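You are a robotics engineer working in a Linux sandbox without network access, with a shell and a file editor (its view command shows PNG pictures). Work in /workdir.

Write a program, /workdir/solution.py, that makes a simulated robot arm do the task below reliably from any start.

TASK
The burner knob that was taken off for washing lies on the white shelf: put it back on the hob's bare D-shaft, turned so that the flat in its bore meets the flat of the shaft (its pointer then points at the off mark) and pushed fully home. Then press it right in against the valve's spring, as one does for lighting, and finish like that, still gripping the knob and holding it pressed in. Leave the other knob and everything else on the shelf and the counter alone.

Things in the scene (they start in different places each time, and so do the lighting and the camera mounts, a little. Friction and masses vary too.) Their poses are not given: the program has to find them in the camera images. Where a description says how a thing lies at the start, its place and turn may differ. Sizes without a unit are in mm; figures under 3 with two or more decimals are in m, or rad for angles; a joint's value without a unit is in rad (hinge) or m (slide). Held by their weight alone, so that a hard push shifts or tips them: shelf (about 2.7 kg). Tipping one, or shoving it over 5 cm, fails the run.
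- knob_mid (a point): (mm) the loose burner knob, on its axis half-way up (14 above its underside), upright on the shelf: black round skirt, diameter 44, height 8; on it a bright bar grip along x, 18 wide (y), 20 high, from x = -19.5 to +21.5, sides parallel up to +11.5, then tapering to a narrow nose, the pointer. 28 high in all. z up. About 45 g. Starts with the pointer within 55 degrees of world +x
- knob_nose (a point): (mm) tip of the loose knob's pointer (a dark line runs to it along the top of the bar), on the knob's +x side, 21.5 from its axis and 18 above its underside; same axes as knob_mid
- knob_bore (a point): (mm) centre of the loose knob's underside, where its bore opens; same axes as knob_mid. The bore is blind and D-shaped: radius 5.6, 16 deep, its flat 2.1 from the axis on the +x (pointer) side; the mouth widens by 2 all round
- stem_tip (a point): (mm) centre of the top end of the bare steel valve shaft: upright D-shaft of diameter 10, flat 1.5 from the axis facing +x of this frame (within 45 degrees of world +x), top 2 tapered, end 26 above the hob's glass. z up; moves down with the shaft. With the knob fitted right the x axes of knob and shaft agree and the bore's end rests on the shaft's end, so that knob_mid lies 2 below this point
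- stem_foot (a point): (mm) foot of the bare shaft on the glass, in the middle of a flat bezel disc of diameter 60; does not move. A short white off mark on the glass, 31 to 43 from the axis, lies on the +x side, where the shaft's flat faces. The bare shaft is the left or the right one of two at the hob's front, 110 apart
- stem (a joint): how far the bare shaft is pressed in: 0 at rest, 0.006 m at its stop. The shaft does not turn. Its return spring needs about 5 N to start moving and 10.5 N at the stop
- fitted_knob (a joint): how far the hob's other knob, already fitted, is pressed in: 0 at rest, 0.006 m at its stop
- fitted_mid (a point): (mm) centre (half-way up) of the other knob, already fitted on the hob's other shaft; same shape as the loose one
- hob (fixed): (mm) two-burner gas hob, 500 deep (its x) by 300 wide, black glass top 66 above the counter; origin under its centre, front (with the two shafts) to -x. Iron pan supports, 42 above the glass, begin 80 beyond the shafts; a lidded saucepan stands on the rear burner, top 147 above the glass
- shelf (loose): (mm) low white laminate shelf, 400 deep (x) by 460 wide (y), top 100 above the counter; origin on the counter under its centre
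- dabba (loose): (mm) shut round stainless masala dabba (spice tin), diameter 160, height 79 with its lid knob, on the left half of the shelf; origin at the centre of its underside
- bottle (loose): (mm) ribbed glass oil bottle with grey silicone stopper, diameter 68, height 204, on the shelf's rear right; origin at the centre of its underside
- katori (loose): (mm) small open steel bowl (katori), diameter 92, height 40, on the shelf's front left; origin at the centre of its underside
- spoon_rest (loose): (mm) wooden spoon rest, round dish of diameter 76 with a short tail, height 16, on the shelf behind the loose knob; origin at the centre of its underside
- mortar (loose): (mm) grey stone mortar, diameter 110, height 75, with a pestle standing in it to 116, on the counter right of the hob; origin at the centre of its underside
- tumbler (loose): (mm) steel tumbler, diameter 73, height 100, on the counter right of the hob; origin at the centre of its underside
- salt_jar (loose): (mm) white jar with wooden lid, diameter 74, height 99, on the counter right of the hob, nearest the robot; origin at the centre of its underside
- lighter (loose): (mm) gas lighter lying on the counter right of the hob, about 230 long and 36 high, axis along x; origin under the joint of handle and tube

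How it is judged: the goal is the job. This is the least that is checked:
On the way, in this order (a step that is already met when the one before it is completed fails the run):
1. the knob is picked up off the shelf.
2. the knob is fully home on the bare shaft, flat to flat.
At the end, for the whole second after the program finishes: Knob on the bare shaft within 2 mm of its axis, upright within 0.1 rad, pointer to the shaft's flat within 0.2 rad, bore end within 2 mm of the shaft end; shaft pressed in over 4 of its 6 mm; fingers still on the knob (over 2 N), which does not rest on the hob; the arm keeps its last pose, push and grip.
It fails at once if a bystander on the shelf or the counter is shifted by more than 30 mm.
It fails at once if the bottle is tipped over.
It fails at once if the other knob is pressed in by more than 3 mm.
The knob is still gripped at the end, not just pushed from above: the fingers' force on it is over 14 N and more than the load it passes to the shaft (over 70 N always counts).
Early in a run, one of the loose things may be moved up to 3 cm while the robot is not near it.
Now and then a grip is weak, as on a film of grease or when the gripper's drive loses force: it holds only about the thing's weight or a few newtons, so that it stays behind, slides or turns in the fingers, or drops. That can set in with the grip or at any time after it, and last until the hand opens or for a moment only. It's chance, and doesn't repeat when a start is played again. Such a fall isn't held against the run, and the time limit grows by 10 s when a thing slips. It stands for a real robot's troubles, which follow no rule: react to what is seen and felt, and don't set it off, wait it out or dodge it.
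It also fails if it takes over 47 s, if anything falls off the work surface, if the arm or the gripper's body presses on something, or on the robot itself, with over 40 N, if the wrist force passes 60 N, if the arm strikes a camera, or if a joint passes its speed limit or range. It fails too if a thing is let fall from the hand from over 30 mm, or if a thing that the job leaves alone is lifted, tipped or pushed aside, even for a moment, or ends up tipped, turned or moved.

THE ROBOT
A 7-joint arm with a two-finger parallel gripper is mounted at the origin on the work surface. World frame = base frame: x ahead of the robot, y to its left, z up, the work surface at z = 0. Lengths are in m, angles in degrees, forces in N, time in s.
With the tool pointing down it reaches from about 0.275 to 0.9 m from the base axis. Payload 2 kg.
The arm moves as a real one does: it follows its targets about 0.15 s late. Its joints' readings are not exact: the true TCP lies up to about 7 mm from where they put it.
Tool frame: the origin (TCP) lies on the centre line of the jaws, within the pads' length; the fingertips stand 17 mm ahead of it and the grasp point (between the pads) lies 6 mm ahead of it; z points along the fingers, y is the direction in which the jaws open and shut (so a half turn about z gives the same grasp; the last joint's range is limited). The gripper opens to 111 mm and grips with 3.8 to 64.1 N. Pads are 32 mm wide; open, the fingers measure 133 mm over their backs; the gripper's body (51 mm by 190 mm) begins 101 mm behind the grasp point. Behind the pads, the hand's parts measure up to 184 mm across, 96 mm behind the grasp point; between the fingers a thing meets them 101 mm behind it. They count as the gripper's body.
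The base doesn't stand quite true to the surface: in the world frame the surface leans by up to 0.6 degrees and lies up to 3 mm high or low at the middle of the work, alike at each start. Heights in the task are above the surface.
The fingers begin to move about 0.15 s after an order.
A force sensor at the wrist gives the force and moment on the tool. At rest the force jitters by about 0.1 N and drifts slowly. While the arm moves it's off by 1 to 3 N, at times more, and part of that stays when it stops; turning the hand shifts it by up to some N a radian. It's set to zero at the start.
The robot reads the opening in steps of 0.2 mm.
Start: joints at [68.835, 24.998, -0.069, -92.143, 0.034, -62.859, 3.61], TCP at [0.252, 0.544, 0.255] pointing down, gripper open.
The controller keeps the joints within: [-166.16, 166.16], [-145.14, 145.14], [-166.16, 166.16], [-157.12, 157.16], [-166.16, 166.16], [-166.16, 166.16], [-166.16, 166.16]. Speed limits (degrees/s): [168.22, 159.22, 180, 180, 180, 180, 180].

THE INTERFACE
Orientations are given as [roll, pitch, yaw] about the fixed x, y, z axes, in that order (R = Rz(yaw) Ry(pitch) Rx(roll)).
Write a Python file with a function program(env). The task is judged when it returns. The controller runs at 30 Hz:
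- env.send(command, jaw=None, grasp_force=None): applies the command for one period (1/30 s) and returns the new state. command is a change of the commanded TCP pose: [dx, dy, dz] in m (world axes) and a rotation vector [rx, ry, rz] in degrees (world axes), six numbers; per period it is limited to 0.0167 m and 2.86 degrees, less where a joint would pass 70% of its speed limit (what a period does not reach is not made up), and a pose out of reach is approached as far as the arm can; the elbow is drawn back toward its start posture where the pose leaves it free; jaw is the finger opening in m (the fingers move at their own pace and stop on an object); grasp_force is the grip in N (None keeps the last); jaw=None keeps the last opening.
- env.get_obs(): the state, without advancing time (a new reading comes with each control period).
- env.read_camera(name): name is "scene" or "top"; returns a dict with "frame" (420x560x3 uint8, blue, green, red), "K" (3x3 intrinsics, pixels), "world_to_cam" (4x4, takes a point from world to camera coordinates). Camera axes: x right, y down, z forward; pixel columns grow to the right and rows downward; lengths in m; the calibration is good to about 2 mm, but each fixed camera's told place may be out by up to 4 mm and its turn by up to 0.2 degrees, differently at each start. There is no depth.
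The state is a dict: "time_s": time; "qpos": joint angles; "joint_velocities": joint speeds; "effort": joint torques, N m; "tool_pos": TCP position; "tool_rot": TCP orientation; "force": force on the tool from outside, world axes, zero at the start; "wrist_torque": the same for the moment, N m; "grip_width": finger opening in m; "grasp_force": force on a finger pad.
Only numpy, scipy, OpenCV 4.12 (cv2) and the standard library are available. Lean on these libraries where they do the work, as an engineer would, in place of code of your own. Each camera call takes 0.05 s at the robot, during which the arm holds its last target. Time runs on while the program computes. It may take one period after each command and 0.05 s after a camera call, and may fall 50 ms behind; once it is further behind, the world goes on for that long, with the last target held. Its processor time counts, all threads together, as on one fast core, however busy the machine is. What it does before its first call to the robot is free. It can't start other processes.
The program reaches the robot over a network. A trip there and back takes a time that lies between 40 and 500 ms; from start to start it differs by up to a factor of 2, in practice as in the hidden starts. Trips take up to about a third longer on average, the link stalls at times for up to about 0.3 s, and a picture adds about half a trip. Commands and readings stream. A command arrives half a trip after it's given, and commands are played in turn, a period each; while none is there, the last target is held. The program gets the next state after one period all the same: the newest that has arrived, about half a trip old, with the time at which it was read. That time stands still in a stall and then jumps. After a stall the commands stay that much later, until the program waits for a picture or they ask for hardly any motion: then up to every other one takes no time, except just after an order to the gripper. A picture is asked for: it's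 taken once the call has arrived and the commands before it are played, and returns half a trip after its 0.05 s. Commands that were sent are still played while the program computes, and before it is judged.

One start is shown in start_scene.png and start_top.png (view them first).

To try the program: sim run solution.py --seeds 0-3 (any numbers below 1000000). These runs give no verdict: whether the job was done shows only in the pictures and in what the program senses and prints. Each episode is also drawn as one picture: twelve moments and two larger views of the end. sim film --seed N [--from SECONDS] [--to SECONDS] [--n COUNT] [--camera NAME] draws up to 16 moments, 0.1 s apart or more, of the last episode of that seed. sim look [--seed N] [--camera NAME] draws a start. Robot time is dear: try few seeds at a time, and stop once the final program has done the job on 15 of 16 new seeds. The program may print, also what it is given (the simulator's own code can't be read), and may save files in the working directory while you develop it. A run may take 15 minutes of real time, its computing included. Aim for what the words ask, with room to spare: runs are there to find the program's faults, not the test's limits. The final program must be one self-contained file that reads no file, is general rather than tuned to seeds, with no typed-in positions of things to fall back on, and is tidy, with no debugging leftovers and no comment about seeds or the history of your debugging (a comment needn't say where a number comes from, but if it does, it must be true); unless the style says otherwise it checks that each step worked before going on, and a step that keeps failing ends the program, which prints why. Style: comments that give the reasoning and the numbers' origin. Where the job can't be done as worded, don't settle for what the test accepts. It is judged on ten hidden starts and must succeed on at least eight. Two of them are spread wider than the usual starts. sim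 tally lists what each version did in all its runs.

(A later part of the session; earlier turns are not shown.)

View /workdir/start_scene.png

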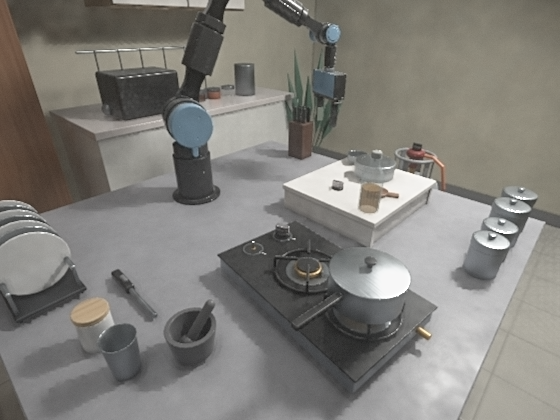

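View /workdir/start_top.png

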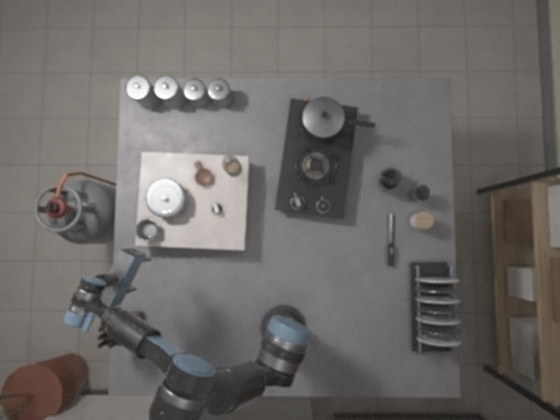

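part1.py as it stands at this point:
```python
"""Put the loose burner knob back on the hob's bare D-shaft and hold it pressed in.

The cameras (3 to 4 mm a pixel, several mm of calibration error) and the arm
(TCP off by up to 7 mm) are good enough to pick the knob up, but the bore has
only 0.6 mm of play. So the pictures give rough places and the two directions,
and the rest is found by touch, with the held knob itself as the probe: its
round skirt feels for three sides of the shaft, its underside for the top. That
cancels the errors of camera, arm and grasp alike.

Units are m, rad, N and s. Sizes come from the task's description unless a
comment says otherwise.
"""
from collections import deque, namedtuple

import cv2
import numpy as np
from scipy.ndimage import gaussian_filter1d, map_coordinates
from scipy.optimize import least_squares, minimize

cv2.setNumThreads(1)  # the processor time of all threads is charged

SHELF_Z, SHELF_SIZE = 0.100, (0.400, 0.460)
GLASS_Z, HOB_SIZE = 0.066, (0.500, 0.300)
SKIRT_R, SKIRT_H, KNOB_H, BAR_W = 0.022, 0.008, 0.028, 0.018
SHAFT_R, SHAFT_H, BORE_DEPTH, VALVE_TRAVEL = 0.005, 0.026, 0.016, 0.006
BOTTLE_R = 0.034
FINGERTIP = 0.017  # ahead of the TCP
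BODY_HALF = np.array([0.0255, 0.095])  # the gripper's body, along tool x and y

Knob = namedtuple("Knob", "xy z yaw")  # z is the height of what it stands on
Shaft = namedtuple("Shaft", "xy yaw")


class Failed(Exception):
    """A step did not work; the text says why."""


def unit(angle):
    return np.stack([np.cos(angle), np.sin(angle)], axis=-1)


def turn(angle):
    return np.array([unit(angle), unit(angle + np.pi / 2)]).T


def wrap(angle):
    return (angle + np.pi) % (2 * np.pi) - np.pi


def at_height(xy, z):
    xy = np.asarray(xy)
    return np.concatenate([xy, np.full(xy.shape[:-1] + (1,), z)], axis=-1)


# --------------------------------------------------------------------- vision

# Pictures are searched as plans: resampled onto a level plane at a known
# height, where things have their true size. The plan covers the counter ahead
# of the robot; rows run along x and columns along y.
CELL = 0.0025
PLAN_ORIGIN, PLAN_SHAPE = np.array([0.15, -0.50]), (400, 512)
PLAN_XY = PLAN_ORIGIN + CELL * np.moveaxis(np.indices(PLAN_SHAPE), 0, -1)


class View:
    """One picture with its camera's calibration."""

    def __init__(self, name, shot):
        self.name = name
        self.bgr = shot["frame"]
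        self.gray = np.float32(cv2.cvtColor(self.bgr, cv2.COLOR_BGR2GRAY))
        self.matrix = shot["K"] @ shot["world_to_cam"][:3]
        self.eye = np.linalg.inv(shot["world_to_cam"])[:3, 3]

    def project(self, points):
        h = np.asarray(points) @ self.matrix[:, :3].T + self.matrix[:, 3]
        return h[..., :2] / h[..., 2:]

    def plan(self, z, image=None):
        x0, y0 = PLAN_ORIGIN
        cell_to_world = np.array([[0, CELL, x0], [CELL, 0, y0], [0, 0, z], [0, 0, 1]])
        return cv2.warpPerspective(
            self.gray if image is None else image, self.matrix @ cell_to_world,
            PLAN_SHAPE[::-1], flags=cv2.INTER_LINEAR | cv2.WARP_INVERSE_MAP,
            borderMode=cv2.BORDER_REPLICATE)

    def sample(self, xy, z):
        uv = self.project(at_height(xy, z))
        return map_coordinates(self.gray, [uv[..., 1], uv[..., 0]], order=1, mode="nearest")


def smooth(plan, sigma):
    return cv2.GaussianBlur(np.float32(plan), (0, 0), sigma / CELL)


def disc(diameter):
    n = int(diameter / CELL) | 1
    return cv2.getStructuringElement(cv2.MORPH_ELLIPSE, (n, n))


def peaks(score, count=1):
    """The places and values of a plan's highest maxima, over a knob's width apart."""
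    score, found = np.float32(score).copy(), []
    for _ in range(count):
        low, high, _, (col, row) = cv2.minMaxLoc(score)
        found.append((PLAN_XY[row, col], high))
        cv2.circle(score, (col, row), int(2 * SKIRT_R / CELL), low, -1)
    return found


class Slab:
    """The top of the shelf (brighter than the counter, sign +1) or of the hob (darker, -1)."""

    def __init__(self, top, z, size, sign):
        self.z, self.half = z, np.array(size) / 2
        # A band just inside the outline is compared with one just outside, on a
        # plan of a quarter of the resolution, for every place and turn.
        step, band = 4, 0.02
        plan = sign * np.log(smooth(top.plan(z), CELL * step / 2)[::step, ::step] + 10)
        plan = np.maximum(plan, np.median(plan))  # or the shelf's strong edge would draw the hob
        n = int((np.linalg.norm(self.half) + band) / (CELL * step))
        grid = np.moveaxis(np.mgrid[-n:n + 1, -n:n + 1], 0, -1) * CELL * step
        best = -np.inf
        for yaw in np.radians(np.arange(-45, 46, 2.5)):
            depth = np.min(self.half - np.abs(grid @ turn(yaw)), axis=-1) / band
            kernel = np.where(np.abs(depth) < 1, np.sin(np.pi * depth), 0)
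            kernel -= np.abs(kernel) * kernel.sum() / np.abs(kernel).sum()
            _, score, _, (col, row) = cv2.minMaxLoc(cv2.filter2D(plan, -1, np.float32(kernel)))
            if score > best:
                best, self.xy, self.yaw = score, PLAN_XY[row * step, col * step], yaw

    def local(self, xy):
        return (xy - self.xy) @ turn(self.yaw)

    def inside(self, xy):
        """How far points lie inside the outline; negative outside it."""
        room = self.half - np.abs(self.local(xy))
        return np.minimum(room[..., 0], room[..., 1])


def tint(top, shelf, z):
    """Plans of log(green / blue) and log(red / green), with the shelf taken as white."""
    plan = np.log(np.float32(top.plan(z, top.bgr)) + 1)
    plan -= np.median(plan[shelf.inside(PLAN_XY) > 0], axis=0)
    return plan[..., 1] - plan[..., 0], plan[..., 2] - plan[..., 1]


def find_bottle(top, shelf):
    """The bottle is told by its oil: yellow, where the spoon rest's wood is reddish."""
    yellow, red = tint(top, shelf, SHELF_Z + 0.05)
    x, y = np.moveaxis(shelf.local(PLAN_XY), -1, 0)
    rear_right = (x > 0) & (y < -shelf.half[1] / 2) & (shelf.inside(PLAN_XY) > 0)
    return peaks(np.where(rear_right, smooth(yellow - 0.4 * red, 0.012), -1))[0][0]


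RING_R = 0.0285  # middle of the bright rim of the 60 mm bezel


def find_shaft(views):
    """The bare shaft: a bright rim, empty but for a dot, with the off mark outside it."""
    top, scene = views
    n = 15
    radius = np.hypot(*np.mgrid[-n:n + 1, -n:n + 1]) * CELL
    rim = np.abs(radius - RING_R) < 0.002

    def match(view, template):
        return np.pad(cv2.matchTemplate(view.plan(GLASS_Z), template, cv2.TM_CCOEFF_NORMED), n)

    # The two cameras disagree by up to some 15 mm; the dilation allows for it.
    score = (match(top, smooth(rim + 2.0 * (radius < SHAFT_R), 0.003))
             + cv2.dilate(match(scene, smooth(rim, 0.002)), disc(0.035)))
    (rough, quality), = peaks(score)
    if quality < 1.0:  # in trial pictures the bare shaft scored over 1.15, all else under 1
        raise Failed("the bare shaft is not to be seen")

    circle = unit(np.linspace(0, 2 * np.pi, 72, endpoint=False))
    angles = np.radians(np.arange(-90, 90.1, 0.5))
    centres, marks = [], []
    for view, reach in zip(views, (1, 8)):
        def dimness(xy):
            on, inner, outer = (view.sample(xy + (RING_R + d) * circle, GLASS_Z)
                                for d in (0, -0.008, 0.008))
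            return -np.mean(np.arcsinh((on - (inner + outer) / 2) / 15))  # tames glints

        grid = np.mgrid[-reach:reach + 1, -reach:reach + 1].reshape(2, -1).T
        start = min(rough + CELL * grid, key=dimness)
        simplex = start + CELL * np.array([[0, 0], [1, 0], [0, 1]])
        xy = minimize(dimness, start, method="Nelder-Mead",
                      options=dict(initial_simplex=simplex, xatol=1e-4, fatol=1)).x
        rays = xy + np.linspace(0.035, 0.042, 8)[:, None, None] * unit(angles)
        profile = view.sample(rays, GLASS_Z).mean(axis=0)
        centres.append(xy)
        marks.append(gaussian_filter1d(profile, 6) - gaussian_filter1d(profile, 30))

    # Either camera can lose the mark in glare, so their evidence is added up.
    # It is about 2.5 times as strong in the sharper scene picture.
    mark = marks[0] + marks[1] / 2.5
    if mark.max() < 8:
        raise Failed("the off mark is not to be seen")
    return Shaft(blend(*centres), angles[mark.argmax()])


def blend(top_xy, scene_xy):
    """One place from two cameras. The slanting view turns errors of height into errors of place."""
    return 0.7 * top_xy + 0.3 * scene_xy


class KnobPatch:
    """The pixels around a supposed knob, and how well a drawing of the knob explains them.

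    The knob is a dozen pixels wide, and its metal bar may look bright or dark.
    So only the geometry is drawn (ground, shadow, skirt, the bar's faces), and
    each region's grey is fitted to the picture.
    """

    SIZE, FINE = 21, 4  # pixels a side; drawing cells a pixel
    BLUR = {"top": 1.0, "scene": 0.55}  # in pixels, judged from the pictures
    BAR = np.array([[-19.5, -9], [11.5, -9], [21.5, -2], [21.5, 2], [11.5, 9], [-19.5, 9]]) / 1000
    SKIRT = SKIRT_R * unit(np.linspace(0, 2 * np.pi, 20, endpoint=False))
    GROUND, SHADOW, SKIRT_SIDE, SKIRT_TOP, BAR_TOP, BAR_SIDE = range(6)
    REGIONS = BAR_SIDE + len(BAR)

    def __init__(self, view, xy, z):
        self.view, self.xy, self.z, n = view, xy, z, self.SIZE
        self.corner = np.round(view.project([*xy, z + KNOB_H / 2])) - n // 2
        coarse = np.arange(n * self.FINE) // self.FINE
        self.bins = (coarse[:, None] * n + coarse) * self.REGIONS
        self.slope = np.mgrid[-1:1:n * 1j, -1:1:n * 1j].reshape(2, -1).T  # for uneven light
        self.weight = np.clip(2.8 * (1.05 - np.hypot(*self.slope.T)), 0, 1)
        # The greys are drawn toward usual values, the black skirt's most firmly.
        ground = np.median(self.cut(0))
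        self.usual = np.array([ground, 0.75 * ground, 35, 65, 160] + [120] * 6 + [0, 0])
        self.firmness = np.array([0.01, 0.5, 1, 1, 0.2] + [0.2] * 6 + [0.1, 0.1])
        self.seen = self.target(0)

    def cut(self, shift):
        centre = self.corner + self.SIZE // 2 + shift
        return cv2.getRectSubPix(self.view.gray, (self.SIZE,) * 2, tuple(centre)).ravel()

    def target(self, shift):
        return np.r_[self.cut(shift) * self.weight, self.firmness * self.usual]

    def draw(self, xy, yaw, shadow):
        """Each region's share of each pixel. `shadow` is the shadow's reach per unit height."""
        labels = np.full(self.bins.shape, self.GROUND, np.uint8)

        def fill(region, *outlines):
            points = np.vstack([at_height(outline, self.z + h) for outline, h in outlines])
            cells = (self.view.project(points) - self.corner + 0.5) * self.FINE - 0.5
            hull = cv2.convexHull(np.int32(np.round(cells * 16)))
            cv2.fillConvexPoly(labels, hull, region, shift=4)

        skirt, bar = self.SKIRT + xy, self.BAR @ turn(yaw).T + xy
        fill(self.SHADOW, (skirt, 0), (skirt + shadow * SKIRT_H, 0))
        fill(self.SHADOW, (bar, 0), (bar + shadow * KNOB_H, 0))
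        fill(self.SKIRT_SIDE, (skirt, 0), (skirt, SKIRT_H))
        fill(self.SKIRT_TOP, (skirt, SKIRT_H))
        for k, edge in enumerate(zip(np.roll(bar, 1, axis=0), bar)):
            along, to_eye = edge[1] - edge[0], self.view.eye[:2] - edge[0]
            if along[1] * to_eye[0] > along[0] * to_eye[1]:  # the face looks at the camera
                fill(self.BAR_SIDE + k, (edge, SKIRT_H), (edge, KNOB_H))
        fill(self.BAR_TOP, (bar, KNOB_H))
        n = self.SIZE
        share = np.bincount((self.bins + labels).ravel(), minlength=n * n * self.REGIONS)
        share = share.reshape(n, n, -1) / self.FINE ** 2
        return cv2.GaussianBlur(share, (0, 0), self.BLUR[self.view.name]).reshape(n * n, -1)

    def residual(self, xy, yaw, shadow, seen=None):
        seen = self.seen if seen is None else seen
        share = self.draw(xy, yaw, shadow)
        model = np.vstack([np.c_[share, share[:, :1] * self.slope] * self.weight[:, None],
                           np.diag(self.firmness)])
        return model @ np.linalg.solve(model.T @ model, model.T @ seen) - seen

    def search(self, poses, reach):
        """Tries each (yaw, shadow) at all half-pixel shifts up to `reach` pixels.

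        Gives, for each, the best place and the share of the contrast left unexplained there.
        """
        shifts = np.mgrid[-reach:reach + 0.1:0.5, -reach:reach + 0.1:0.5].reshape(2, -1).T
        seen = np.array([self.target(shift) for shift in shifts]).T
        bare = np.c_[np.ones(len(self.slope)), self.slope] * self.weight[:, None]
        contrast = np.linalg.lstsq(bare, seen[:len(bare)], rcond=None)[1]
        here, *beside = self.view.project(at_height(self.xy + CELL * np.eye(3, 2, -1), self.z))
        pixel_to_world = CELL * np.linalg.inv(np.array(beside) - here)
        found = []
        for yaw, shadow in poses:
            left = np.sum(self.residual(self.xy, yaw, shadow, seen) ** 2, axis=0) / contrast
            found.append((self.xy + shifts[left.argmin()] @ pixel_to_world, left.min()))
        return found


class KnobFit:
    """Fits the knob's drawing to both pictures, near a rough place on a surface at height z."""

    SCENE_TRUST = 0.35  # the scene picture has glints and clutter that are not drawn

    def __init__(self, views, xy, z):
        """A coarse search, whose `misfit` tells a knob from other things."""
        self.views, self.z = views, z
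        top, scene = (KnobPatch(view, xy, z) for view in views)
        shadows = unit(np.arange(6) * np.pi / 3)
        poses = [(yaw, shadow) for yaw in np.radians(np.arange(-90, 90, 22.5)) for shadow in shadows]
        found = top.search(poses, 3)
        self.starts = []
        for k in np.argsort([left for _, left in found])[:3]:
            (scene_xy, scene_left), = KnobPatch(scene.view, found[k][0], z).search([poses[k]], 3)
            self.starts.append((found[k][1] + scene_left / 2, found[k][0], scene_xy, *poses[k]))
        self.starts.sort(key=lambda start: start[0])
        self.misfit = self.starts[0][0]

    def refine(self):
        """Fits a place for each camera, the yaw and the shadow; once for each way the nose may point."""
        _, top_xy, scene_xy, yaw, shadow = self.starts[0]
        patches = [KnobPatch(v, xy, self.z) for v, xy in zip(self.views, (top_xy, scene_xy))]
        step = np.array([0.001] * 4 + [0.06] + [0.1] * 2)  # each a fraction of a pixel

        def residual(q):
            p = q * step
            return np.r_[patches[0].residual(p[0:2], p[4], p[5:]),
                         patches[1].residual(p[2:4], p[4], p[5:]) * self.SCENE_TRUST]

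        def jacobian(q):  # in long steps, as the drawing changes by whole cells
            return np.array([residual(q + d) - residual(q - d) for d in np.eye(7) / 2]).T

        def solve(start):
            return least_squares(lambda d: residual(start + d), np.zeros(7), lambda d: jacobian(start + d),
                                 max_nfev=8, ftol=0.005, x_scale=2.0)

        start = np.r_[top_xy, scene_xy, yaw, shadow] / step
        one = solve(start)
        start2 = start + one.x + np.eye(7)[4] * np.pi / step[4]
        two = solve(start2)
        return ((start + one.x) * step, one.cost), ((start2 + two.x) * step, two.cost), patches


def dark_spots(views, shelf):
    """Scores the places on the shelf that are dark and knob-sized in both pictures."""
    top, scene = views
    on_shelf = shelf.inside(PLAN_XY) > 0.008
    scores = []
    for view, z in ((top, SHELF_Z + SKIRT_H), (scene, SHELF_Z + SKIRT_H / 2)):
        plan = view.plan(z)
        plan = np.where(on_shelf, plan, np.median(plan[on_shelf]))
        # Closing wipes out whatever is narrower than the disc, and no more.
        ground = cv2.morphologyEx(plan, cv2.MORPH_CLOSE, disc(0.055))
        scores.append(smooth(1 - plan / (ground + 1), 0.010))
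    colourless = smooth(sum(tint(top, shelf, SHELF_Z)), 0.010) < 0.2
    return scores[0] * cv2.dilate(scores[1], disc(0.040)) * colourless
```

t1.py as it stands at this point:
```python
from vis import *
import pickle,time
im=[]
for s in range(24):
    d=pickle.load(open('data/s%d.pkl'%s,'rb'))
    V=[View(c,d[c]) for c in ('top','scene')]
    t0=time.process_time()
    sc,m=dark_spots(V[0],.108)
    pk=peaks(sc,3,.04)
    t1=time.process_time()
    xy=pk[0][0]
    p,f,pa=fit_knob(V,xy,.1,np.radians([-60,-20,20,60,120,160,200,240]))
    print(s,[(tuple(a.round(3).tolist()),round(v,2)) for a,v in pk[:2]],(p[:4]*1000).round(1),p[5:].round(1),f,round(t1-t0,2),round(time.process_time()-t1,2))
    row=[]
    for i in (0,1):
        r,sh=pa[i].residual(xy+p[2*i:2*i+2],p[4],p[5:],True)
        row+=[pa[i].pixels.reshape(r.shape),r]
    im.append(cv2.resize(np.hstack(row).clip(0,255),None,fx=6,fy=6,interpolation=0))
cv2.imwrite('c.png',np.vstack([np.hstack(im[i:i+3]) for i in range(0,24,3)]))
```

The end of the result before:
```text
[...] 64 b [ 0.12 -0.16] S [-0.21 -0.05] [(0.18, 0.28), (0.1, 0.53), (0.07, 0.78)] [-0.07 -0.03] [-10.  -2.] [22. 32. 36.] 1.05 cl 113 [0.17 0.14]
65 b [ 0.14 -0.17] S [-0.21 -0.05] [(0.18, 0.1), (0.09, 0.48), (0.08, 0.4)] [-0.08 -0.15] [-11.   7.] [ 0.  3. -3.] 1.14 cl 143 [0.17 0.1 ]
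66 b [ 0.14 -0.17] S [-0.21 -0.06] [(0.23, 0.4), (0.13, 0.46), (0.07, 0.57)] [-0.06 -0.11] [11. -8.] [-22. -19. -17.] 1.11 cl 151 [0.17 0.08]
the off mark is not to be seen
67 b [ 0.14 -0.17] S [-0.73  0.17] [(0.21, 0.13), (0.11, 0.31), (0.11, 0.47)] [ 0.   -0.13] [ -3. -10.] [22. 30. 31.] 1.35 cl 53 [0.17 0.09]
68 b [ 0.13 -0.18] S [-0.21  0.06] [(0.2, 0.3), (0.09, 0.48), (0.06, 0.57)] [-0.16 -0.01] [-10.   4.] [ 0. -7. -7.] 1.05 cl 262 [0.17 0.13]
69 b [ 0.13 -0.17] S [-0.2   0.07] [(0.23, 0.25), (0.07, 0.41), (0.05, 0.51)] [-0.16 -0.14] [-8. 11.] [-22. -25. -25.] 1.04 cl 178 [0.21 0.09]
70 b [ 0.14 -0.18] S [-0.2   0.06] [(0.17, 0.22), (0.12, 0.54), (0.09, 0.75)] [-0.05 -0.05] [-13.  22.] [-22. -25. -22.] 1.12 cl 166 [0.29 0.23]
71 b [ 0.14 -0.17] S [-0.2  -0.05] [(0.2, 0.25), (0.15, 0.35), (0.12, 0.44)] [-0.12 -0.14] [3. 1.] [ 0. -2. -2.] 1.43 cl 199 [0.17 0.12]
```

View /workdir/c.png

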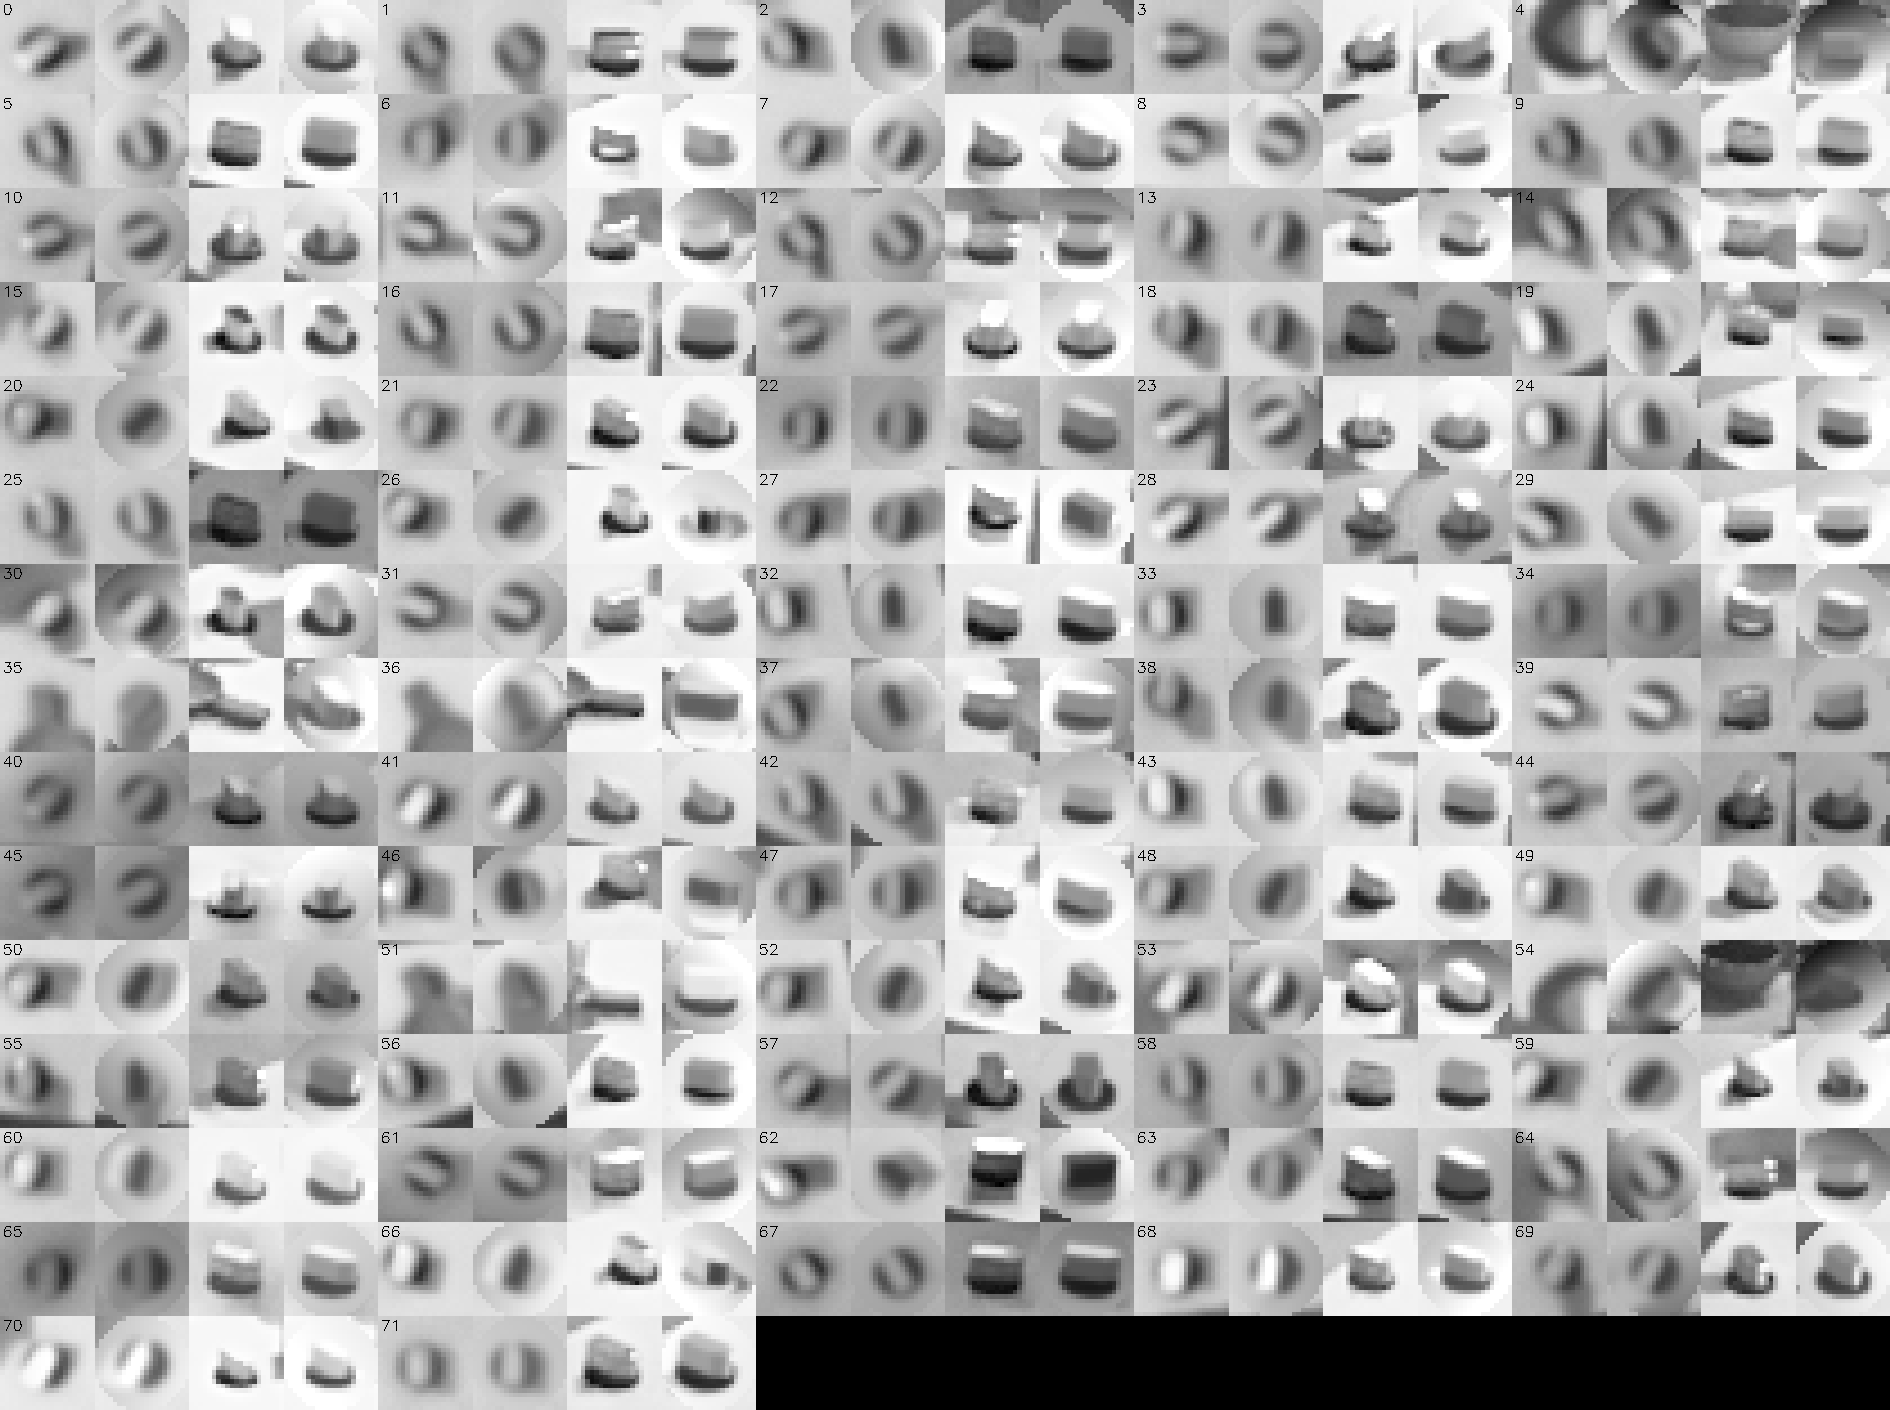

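```bash
cd /workdir; python3 - <<'E'
s=open('part1.py').read()
s=s.replace("GROUND, SHADOW, SKIRT_SIDE, SKIRT_TOP, BAR_TOP, BAR_SIDE = range(6)","GROUND, SHADOW, SKIRT_SIDE, SKIRT_TOP, SKIRT_SHADE, BAR_TOP, BAR_SIDE = range(7)")
s=s.replace("35, 65, 160]","35, 65, 45, 160]").replace("[0.01, 0.5, 1, 1, 0.2]","[0.01, 0.5, 1, 1, 1, 0.2]")
s=s.replace("""        fill(self.SKIRT_TOP, (skirt, SKIRT_H))
""","""        fill(self.SKIRT_TOP, (skirt, SKIRT_H))
        unshaded = labels.copy()
        fill(self.SKIRT_SHADE, (bar, SKIRT_H), (bar + shadow * (KNOB_H - SKIRT_H), SKIRT_H))
        np.copyto(labels, unshaded, where=unshaded != self.SKIRT_TOP)
""")
open('part1.py','w').write(s)
E
cat > t5.py <<'E'
from part1 import *
import pickle
np.set_printoptions(linewidth=200,suppress=True)
good=[1,3,5,6,7,8,9,10,13,16,17,18,21,22,25,28,31,34,39,40,41,44,45,47,58,61,63,65,67,68,69,71]
C=[]
for s in good:
    d=pickle.load(open('data/s%d.pkl'%s,'rb'))
    V=[View(c,d[c]) for c in ('top','scene')]
    sh=Slab(V[0],SHELF_Z,SHELF_SIZE,1)
    f=min([KnobFit(V,xy,.1) for xy,v in peaks(dark_spots(V,sh),2)],key=lambda f:f.misfit)
    C.append((V,f,[v.gray.copy() for v in V]))
for gam,bl in [(1,(1,.55)),(1,(1.2,.4)),(1,(.8,.3)),(2.2,(1,.55)),(2.2,(.8,.4)),(2.2,(1.2,.3))]:
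    KnobPatch.BLUR=dict(top=bl[0],scene=bl[1]); E=[];G=[]
    for V,f,g in C:
        for v,a in zip(V,g): v.gray=np.float32(220*(a/220)**gam)
        A,B,pa=f.refine(); 
        if abs(wrap(B[0][4]))<abs(wrap(A[0][4])): A,B=B,A
        p=A[0]; e=[];gg=[]
        for i,P in enumerate(pa):
            r=P.residual(p[2*i:2*i+2],p[4],p[5:]); e.append(np.sum(r[:441]**2)/np.sum(((P.cut(0)-np.median(P.cut(0)))*P.weight)**2))
            sh=r[441:]/P.firmness+P.usual; gg.append(sh[:12]/sh[0])
        E.append(e+[B[1]/A[1]>1]);G.append(gg)
    print(gam,bl,np.mean(E,0).round(3)); 
    if bl==(1,.55): print(np.mean(G,0).round(2),np.std(G,0).round(2),sep='\n')
E
OMP_NUM_THREADS=1 python3 t5.py
```

```text
1 (1, 0.55) [0.023 0.061 0.844]
[[1.   0.85 0.21 0.42 0.28 0.96 0.56 0.48 0.53 0.59 0.66 0.65]
 [1.   0.9  0.3  0.42 0.28 0.96 0.58 0.62 0.63 0.75 0.62 0.6 ]]
[[0.   0.18 0.04 0.08 0.07 0.15 0.23 0.24 0.19 0.15 0.08 0.09]
 [0.   0.14 0.16 0.15 0.12 0.27 0.12 0.09 0.13 0.27 0.18 0.11]]
1 (1.2, 0.4) [0.023 0.071 0.875]
1 (0.8, 0.3) [0.027 0.078 0.719]
2.2 (1, 0.55) [0.027 0.06  0.812]
[[ 1.    0.68  0.18  0.07  0.08  0.92  0.4  -0.07  0.1   0.63  0.85  0.81]
 [ 1.    0.78  0.09  0.28  0.12  1.    0.61  0.39  0.35  0.58  0.62  0.62]]
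[[0.   0.33 0.08 0.12 0.08 0.34 0.64 0.44 0.58 0.43 0.24 0.31]
 [0.   0.24 0.17 0.18 0.11 0.57 0.3  0.15 0.17 0.38 0.34 0.25]]
2.2 (0.8, 0.4) [0.032 0.067 0.812]
2.2 (1.2, 0.3) [0.027 0.072 0.812]
```

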